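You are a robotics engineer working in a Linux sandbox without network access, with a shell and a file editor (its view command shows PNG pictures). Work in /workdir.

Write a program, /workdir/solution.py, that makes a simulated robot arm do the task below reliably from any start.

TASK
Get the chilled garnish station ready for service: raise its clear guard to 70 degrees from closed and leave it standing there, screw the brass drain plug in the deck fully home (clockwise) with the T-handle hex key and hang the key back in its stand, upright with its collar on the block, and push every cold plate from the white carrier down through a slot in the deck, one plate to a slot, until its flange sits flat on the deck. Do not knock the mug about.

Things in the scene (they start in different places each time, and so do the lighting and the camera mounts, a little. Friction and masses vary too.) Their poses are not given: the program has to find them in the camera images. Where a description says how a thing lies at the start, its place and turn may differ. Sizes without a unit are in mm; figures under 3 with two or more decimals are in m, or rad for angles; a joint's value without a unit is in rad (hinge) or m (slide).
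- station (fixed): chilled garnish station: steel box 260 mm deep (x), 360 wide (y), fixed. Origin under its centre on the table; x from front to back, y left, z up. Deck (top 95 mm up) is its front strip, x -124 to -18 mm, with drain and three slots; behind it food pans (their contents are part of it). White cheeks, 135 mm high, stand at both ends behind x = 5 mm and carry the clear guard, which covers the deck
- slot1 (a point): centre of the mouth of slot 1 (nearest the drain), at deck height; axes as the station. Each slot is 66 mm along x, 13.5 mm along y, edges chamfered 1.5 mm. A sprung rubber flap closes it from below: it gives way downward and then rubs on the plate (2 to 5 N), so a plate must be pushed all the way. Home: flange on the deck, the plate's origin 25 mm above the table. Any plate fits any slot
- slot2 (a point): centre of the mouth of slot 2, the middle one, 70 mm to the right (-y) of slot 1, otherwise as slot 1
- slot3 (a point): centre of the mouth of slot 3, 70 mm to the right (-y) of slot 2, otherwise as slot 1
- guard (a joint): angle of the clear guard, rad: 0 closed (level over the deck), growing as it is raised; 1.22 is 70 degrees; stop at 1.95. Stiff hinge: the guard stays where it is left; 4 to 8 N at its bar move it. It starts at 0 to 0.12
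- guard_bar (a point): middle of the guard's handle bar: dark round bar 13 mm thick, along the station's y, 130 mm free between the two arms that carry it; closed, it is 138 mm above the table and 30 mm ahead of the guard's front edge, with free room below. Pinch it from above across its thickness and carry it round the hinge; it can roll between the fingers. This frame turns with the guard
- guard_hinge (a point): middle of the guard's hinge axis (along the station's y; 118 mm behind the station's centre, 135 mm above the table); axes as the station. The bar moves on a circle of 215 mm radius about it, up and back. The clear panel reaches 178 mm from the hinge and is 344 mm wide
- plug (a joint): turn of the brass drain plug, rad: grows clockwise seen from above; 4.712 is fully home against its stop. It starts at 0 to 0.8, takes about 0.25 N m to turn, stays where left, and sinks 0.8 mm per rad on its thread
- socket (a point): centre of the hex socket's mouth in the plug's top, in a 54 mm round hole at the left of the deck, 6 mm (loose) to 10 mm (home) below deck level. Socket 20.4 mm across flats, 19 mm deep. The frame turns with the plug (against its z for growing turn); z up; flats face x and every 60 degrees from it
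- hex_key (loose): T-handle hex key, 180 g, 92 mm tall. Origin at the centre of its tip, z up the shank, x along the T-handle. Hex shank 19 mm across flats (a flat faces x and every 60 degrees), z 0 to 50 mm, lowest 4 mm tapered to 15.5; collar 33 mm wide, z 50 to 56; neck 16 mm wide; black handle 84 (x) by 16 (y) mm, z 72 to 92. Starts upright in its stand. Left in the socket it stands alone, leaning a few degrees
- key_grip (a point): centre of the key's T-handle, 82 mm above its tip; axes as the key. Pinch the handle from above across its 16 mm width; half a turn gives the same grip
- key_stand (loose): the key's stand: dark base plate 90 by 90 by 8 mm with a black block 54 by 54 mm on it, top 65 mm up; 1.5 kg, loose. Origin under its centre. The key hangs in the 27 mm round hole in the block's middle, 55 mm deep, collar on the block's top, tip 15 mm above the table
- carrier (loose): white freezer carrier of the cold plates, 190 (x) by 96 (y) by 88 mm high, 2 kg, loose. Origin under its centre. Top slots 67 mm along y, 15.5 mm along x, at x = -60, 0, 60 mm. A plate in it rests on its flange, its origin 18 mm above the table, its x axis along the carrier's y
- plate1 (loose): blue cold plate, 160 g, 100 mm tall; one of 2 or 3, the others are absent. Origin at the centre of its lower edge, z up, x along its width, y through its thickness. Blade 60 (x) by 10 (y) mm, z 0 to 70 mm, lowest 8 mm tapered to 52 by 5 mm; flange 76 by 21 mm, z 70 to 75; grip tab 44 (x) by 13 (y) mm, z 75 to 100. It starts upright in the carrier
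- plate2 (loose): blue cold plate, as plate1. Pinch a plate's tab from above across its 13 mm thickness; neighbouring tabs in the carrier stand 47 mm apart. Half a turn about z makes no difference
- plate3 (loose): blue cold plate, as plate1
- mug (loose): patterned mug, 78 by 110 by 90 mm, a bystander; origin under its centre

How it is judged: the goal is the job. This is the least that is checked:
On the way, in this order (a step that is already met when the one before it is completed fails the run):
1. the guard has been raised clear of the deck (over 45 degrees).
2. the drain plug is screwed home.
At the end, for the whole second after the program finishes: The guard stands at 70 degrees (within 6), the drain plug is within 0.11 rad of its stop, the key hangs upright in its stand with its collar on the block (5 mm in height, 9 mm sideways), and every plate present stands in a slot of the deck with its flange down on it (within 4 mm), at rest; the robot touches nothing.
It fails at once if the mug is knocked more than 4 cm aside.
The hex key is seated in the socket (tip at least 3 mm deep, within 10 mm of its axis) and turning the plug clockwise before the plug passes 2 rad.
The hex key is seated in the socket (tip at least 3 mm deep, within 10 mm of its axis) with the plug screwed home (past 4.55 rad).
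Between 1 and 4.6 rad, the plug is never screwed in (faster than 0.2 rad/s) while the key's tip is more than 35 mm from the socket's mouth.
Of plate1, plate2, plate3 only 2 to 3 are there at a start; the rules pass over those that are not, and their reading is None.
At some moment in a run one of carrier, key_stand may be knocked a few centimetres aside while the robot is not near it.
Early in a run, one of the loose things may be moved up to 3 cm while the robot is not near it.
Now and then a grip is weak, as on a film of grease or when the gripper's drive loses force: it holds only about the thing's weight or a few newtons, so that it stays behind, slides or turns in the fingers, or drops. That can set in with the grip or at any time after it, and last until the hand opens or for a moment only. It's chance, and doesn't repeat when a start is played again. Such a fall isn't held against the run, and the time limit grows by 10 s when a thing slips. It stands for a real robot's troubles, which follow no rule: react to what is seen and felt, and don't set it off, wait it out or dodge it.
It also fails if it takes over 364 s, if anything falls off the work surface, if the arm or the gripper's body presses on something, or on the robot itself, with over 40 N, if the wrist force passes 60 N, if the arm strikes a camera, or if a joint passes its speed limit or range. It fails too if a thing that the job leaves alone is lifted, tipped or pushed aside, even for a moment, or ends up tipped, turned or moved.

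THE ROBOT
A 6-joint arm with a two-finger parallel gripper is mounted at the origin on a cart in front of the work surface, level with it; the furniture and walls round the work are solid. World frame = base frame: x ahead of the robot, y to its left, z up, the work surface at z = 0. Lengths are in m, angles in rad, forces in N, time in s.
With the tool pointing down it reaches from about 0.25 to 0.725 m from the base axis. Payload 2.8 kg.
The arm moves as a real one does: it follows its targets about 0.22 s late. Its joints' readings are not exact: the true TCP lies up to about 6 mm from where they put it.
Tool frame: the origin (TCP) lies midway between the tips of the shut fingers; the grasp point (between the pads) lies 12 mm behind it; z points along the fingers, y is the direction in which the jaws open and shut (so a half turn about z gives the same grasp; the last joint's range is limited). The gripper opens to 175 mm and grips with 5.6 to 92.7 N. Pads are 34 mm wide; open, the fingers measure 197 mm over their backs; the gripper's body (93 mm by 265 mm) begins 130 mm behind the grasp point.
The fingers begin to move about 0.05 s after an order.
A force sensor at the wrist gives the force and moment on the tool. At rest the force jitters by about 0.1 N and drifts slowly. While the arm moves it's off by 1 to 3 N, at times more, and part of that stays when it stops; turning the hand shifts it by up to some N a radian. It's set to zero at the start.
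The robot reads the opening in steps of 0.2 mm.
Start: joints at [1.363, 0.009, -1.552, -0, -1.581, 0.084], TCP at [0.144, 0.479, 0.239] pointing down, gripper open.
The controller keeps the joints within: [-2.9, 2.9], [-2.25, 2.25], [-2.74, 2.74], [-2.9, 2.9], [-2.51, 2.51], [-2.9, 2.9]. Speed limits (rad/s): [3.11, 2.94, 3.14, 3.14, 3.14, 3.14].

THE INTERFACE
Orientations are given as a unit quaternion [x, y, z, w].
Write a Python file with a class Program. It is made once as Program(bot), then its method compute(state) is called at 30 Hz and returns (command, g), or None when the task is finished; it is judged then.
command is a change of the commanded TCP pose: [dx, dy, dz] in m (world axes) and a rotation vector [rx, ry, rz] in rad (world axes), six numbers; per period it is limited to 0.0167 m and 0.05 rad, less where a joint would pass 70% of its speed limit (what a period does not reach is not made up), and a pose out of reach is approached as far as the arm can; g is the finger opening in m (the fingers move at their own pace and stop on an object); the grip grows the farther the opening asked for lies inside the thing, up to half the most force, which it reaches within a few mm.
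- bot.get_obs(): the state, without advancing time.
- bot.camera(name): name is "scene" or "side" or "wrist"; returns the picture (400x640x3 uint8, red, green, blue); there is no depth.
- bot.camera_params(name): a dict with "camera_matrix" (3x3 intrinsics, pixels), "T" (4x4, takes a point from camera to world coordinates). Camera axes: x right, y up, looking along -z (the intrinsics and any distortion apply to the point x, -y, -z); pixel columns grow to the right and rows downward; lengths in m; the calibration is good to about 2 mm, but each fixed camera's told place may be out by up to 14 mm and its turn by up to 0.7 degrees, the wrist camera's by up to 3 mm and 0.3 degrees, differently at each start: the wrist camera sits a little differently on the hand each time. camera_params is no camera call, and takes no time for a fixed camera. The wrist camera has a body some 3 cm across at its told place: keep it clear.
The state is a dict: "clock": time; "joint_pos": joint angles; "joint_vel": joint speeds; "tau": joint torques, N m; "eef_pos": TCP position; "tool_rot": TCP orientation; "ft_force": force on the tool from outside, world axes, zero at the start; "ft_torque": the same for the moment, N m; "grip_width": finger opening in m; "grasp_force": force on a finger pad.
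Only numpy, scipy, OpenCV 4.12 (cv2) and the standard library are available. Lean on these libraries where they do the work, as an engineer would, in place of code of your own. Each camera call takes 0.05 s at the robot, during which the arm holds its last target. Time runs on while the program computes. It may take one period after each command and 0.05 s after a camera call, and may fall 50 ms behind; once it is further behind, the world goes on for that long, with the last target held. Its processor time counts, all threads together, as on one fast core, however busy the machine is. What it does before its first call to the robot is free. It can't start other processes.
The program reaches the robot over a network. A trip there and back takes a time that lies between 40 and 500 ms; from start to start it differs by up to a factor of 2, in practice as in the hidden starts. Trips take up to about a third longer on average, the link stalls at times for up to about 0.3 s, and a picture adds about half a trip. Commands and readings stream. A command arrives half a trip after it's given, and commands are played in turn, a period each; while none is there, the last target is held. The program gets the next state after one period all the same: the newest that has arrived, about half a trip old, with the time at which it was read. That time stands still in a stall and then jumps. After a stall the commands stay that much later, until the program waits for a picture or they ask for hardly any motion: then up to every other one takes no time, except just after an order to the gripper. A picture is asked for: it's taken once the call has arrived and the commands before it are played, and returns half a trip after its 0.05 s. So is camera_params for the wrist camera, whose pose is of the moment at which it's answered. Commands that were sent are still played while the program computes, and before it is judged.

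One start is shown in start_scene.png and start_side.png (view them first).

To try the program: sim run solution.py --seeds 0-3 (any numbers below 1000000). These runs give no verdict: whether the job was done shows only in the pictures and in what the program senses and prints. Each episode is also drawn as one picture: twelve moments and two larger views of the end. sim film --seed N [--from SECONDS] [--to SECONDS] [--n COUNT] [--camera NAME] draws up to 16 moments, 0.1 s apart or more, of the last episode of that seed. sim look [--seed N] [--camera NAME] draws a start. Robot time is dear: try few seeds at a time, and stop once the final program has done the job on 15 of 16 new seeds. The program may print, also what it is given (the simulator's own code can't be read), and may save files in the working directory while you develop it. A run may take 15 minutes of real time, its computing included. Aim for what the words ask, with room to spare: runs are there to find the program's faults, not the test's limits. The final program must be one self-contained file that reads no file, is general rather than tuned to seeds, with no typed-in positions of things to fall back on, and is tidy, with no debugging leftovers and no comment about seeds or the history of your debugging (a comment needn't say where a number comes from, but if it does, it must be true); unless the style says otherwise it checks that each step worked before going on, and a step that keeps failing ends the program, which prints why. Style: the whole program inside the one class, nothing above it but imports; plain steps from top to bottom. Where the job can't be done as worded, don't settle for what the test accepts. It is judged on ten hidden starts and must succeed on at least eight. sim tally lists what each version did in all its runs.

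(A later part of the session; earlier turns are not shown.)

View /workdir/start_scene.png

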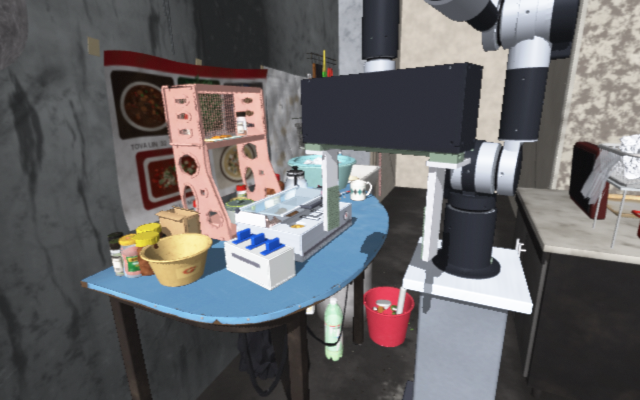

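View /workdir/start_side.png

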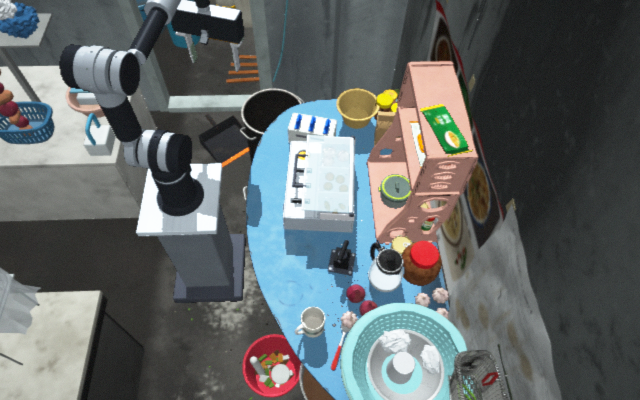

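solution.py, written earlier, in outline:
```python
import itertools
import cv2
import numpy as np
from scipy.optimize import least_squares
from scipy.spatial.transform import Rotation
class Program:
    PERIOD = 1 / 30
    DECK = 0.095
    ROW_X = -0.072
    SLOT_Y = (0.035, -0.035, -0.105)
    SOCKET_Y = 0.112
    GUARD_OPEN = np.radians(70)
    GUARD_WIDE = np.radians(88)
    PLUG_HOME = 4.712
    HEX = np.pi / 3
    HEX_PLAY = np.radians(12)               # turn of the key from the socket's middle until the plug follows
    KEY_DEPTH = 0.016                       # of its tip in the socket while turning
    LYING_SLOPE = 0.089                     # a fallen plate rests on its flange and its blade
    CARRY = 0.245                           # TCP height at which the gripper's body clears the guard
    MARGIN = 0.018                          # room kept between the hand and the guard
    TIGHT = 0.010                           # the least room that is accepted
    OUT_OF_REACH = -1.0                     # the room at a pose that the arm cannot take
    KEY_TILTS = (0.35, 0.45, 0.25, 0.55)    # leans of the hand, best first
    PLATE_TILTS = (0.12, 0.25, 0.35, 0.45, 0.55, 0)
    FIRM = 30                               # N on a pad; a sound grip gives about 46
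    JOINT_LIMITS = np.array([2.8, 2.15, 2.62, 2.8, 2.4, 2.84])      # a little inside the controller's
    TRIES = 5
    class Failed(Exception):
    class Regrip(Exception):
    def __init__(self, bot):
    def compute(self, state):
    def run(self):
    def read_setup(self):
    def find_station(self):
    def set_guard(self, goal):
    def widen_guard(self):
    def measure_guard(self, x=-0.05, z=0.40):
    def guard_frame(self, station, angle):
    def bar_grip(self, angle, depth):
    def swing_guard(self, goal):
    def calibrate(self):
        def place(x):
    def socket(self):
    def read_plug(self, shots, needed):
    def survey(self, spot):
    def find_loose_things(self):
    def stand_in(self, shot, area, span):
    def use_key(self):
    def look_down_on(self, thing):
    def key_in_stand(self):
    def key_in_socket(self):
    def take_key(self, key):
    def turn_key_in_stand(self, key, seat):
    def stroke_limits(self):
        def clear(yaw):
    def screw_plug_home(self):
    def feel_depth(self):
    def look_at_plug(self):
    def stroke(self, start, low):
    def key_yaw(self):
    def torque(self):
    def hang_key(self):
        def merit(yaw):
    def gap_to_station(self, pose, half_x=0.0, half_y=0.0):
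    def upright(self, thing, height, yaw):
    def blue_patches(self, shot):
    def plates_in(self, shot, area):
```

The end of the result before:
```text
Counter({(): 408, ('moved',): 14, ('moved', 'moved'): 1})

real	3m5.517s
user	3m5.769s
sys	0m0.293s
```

```bash
cd /workdir && cat > ends.py <<'EOF'
import cv2,sys,glob,os,numpy as np
out=[]
for s in sys.argv[1:]:
    a=cv2.imread(max(glob.glob(f'pics/film_*_{s}.png'),key=os.path.getmtime))
    o=np.hstack([a[675:1075,150:600],a[750:1100,780:1060].repeat(1,0)[:350].copy() if 0 else cv2.resize(a[760:1080,780:1060],(350,400)),cv2.resize(np.vstack([a[70:190,20:220],a[520:640,920:1120]]),(333,400))])
    cv2.putText(o,s,(5,25),0,.8,(0,255,255),2);out.append(o)
cv2.imwrite('m1.png',np.vstack(out))
EOF
python ends.py 104 105 106 107; cp m1.png m2.png; python ends.py 109 110; awk 'length>120{print FNR}' solution.py; sim run solution.py --seeds 108,111; sim tally | tail -2
```

View /workdir/m2.png

View /workdir/m1.png

```text
seed 108: ran (210.16 s, 2.02 s of it while the program computed)
  peaks (forces smoothed over 0.04 s; joint_speed as a share of its limit): {'wrist_N': 23.31, 'joint_speed': 0.52}
  printed:
    The guard stands at 69.2 degrees.
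    The plug is home; it reads 4.719 rad.
    The key hangs in its stand.
    Plate: it is no longer where it was seen
    A plate is home; its flange reads -0.5 mm from the deck.
    A plate is home; its flange reads -2.0 mm from the deck.
    A plate is home; its flange reads -0.9 mm from the deck.
    The guard stands at 69.0 degrees.
    The station is ready.
seed 111: ran (233.72 s, 2.39 s of it while the program computed)
  peaks (forces smoothed over 0.04 s; joint_speed as a share of its limit): {'wrist_N': 22.97, 'joint_speed': 0.53}
  printed:
    The guard stands at 70.2 degrees.
    The plug is home; it reads 4.717 rad.
    The key hangs in its stand.
    Plate: moved in the carrier to make room for the hand
    A plate is home; its flange reads -1.2 mm from the deck.
    Plate: moved in the carrier to make room for the hand
    A plate is home; its flange reads -0.6 mm from the deck.
    The guard stands at 70.4 degrees.
    The station is ready.
seed 108 drawn, picture: /workdir/pics/film_44_108.png
seed 111 drawn, picture: /workdir/pics/film_44_111.png
2 run
version 11, probe3.py: 2 runs, on seeds 108,111; peak wrist force 24 N, highest fall 0 mm, largest shift of a thing to be left alone 61 mm
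version 12, solution.py as it stands: 2 runs, on seeds 108,111; peak wrist force 23 N, highest fall 0 mm, largest shift of a thing to be left alone 61 mm
```

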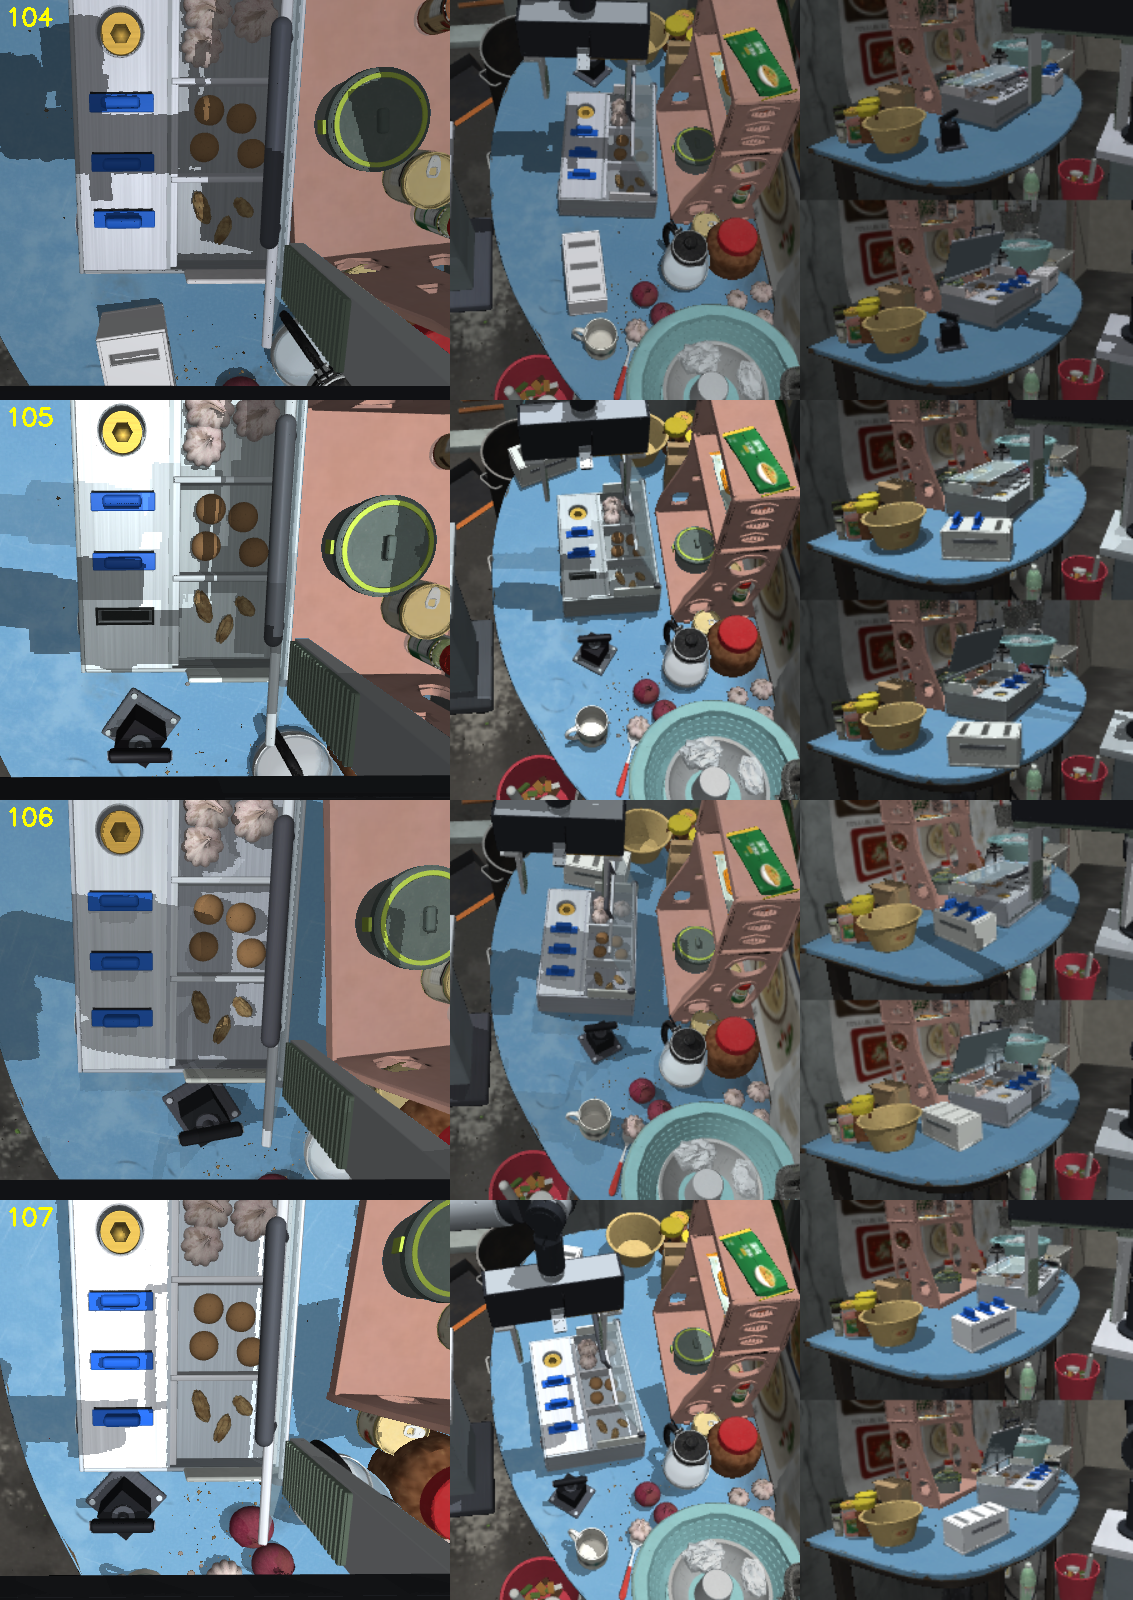

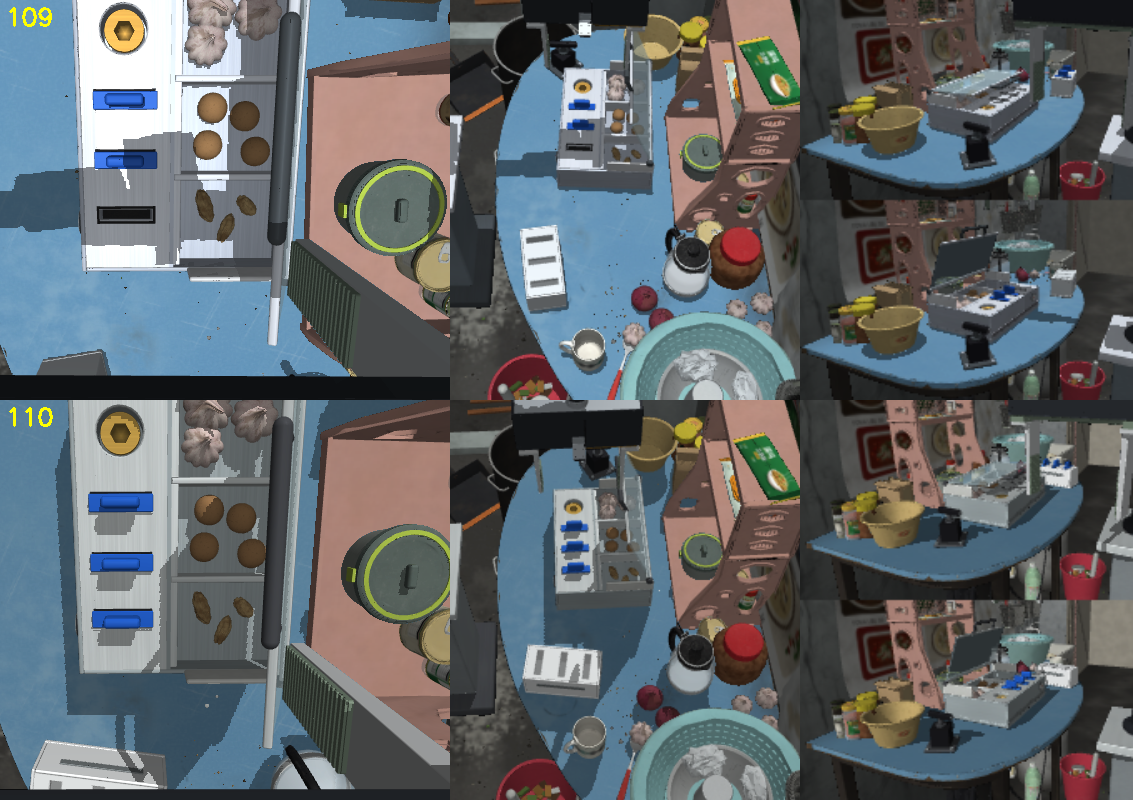

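```bash
cd /workdir && sim film --seed 111 --from 125 --to 215 --n 16 --camera scene; sim film --seed 111 --from 125 --to 155 --n 16 --camera wrist; sim film --seed 111 --from 120 --to 233 --n 2 --camera scene; python ends.py 108 111
```

```text
picture: /workdir/pics/part_14_111.png
picture: /workdir/pics/part_15_111.png
picture: /workdir/pics/part_16_111.png
```

View /workdir/pics/part_15_111.png

```bash
cd /workdir && python -c "
import cv2,numpy as np
a=cv2.imread('pics/part_16_111.png');print(a.shape)
A,B=a[220:340,170:330],a[220:340,770:930]
o=np.hstack([A,B,cv2.absdiff(A,B)*3]);o=cv2.resize(o,None,fx=2.4,fy=2.4,interpolation=cv2.INTER_CUBIC);m=cv2.imread('m1.png')
cv2.imwrite('m2.png',np.vstack([o[:,:m.shape[1]],m]))"
```

View /workdir/m2.png

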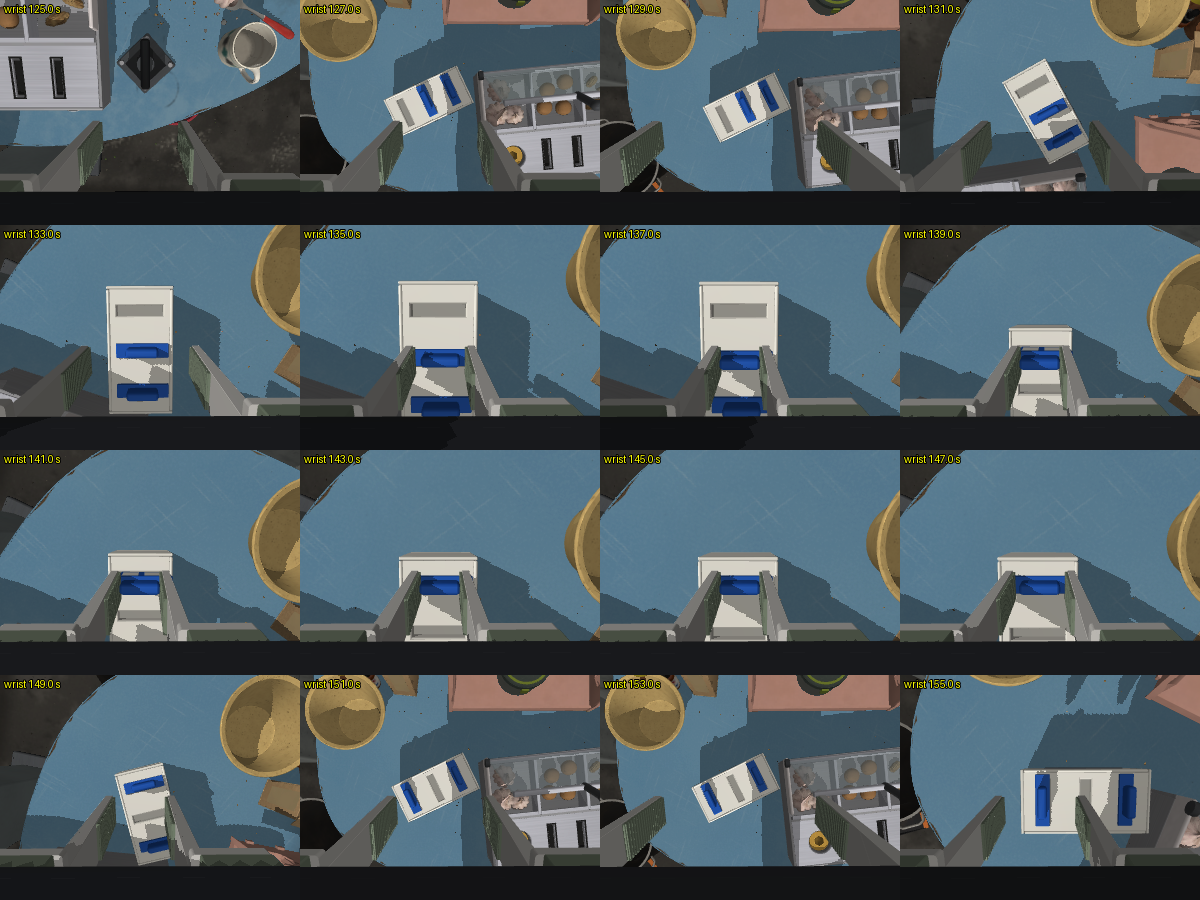

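```text
(450, 1200, 3)
```

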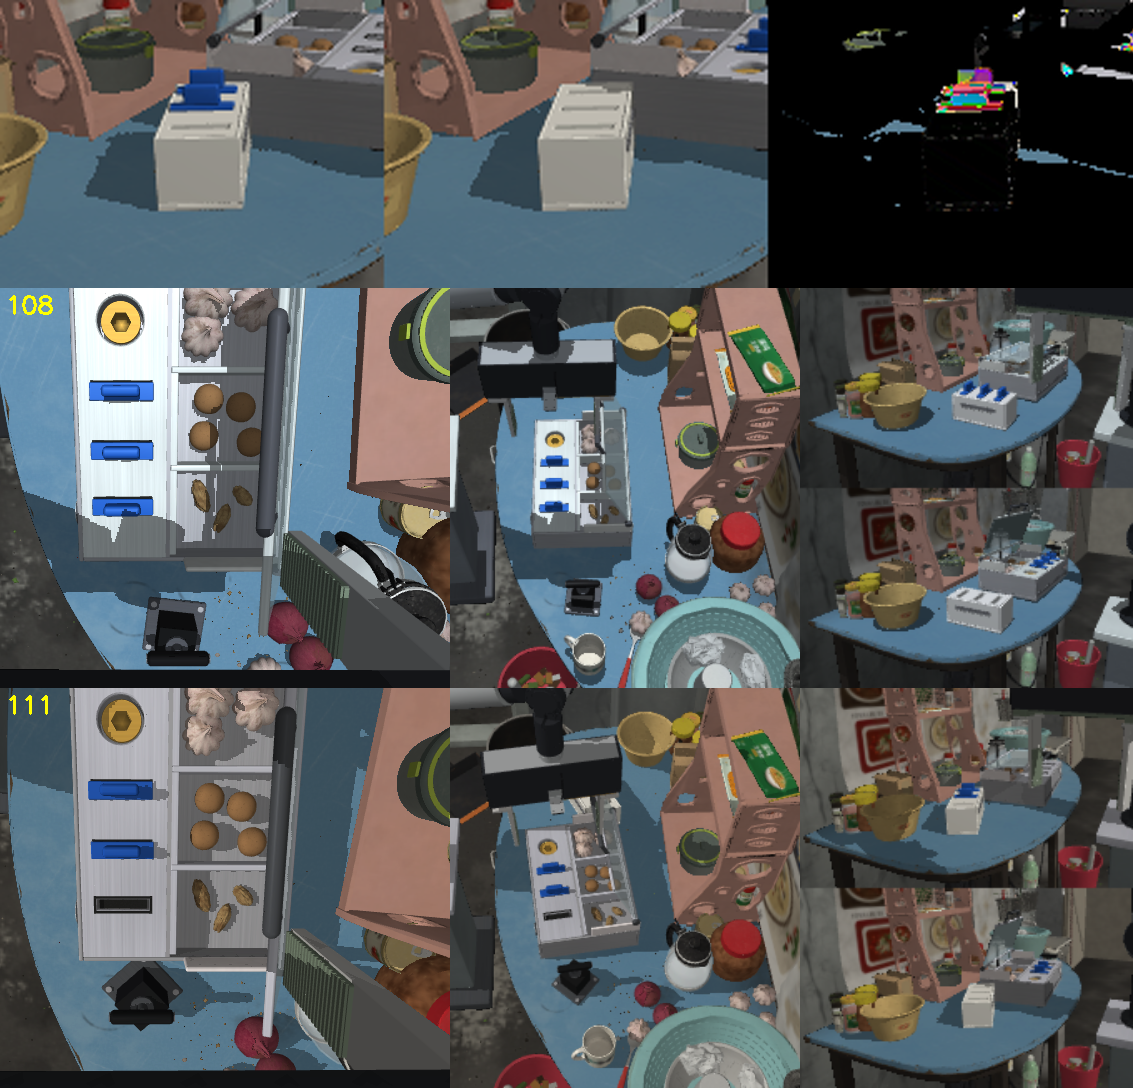

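```bash
cd /workdir && for s in 200-203 204-207; do sim run solution.py --seeds $s 2>&1 | tee f_$s.log | grep -v drawn; sim tally | tail -1; done; python ends.py 200 201 202 203; cp m1.png m2.png; python ends.py 204 205 206 207
```

```text
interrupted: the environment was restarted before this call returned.
```

Call bash:
```json
{"restart": true}
```

```bash
cd /workdir; ls -l f_2*.log solution.py; cat f_2*.log; timeout 30 sim tally | tail -4; ls -t pics | head -8; pgrep -af "sim run"; python -c "import solution; solution.Program(None); print('loads')"; grep -nE "note\(|pickle|open\(|seed" solution.py
```

```text
-rw-r--r-- 1 agent agent     0 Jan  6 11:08 f_200-203.log
-rw-r--r-- 1 agent agent 58782 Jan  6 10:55 solution.py
version 9, devf.py: 4 runs, on seeds 1-2,4,8; peak wrist force 25 N, highest fall 125 mm, largest shift of a thing to be left alone 0 mm
version 10, solution.py: 12 runs, on seeds 100-111; peak wrist force 29 N, highest fall 0 mm, largest shift of a thing to be left alone 61 mm
version 11, probe3.py: 2 runs, on seeds 108,111; peak wrist force 24 N, highest fall 0 mm, largest shift of a thing to be left alone 61 mm
version 12, solution.py as it stands: 6 runs, on seeds 108,111,200-203; peak wrist force 24 N, highest fall 0 mm, largest shift of a thing to be left alone 61 mm
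part_16_111.png
part_15_111.png
part_14_111.png
film_44_111.png
film_44_108.png
film_42_111.png
film_42_108.png
part_13_108.png
loads
```

```bash
cd /workdir && PYTHONUNBUFFERED=1 timeout 750 sim run solution.py --seeds 200-203 > last.log 2>&1; cat last.log; timeout 15 sim tally | tail -1; timeout 15 python ends.py 200 201 202 203
```

```text
seed 200: ran (188.98 s, 1.77 s of it while the program computed)
  peaks (forces smoothed over 0.04 s; joint_speed as a share of its limit): {'wrist_N': 24.8, 'joint_speed': 0.48}
  printed:
    The guard stands at 69.2 degrees.
    The plug is home; it reads 4.727 rad.
    The key hangs in its stand.
    The grip feels weak; closing again.
    A plate is home; its flange reads -0.0 mm from the deck.
    A plate is home; its flange reads -0.6 mm from the deck.
    The guard stands at 69.5 degrees.
    The station is ready.
seed 201: ran (209.79 s, 2.0 s of it while the program computed)
  peaks (forces smoothed over 0.04 s; joint_speed as a share of its limit): {'wrist_N': 26.1, 'joint_speed': 0.51}
  printed:
    The guard stands at 69.5 degrees.
    The plug is home; it reads 4.726 rad.
    The key hangs in its stand.
    A plate is home; its flange reads +0.3 mm from the deck.
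    A plate is home; its flange reads +0.3 mm from the deck.
    A plate is home; its flange reads -1.7 mm from the deck.
    The guard stands at 69.5 degrees.
    The station is ready.
seed 202: ran (195.26 s, 1.89 s of it while the program computed)
  peaks (forces smoothed over 0.04 s; joint_speed as a share of its limit): {'wrist_N': 25.16, 'joint_speed': 0.51}
  printed:
    The guard stands at 70.0 degrees.
    The plug is home; it reads 4.711 rad.
    The key hangs in its stand.
    A plate is home; its flange reads +0.6 mm from the deck.
    A plate is home; its flange reads +0.1 mm from the deck.
    A plate is home; its flange reads -0.0 mm from the deck.
    The guard stands at 70.1 degrees.
    The station is ready.
seed 203: ran (178.36 s, 1.78 s of it while the program computed)
  peaks (forces smoothed over 0.04 s; joint_speed as a share of its limit): {'wrist_N': 24.98, 'joint_speed': 0.49}
  printed:
    The guard stands at 69.6 degrees.
    The plug is home; it reads 4.719 rad.
    The key hangs in its stand.
    A plate is home; its flange reads +1.5 mm from the deck.
    A plate is home; its flange reads +1.4 mm from the deck.
    The guard stands at 69.8 degrees.
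    The station is ready.
seed 200 drawn, picture: /workdir/pics/film_52_200.png
seed 201 drawn, picture: /workdir/pics/film_52_201.png
seed 202 drawn, picture: /workdir/pics/film_52_202.png
seed 203 drawn, picture: /workdir/pics/film_52_203.png
4 run
version 12, solution.py as it stands: 10 runs, on seeds 108,111,200-203; peak wrist force 26 N, highest fall 0 mm, largest shift of a thing to be left alone 61 mm
```

View /workdir/m1.png

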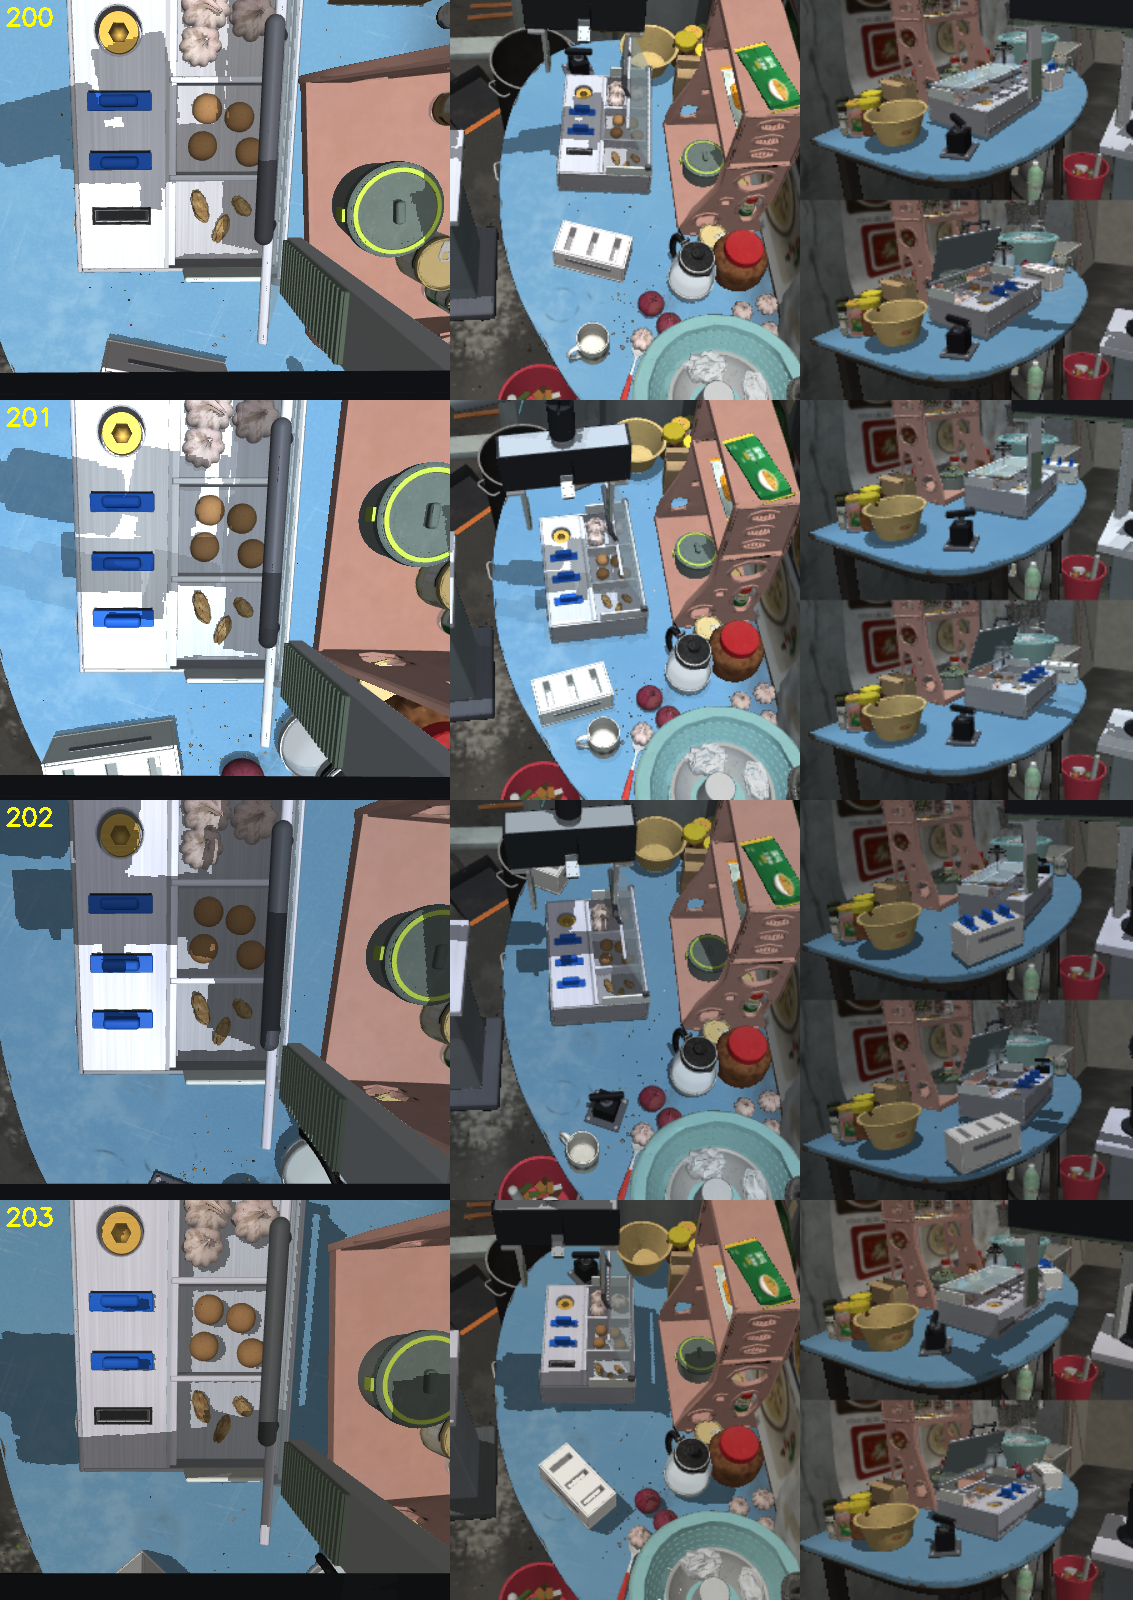

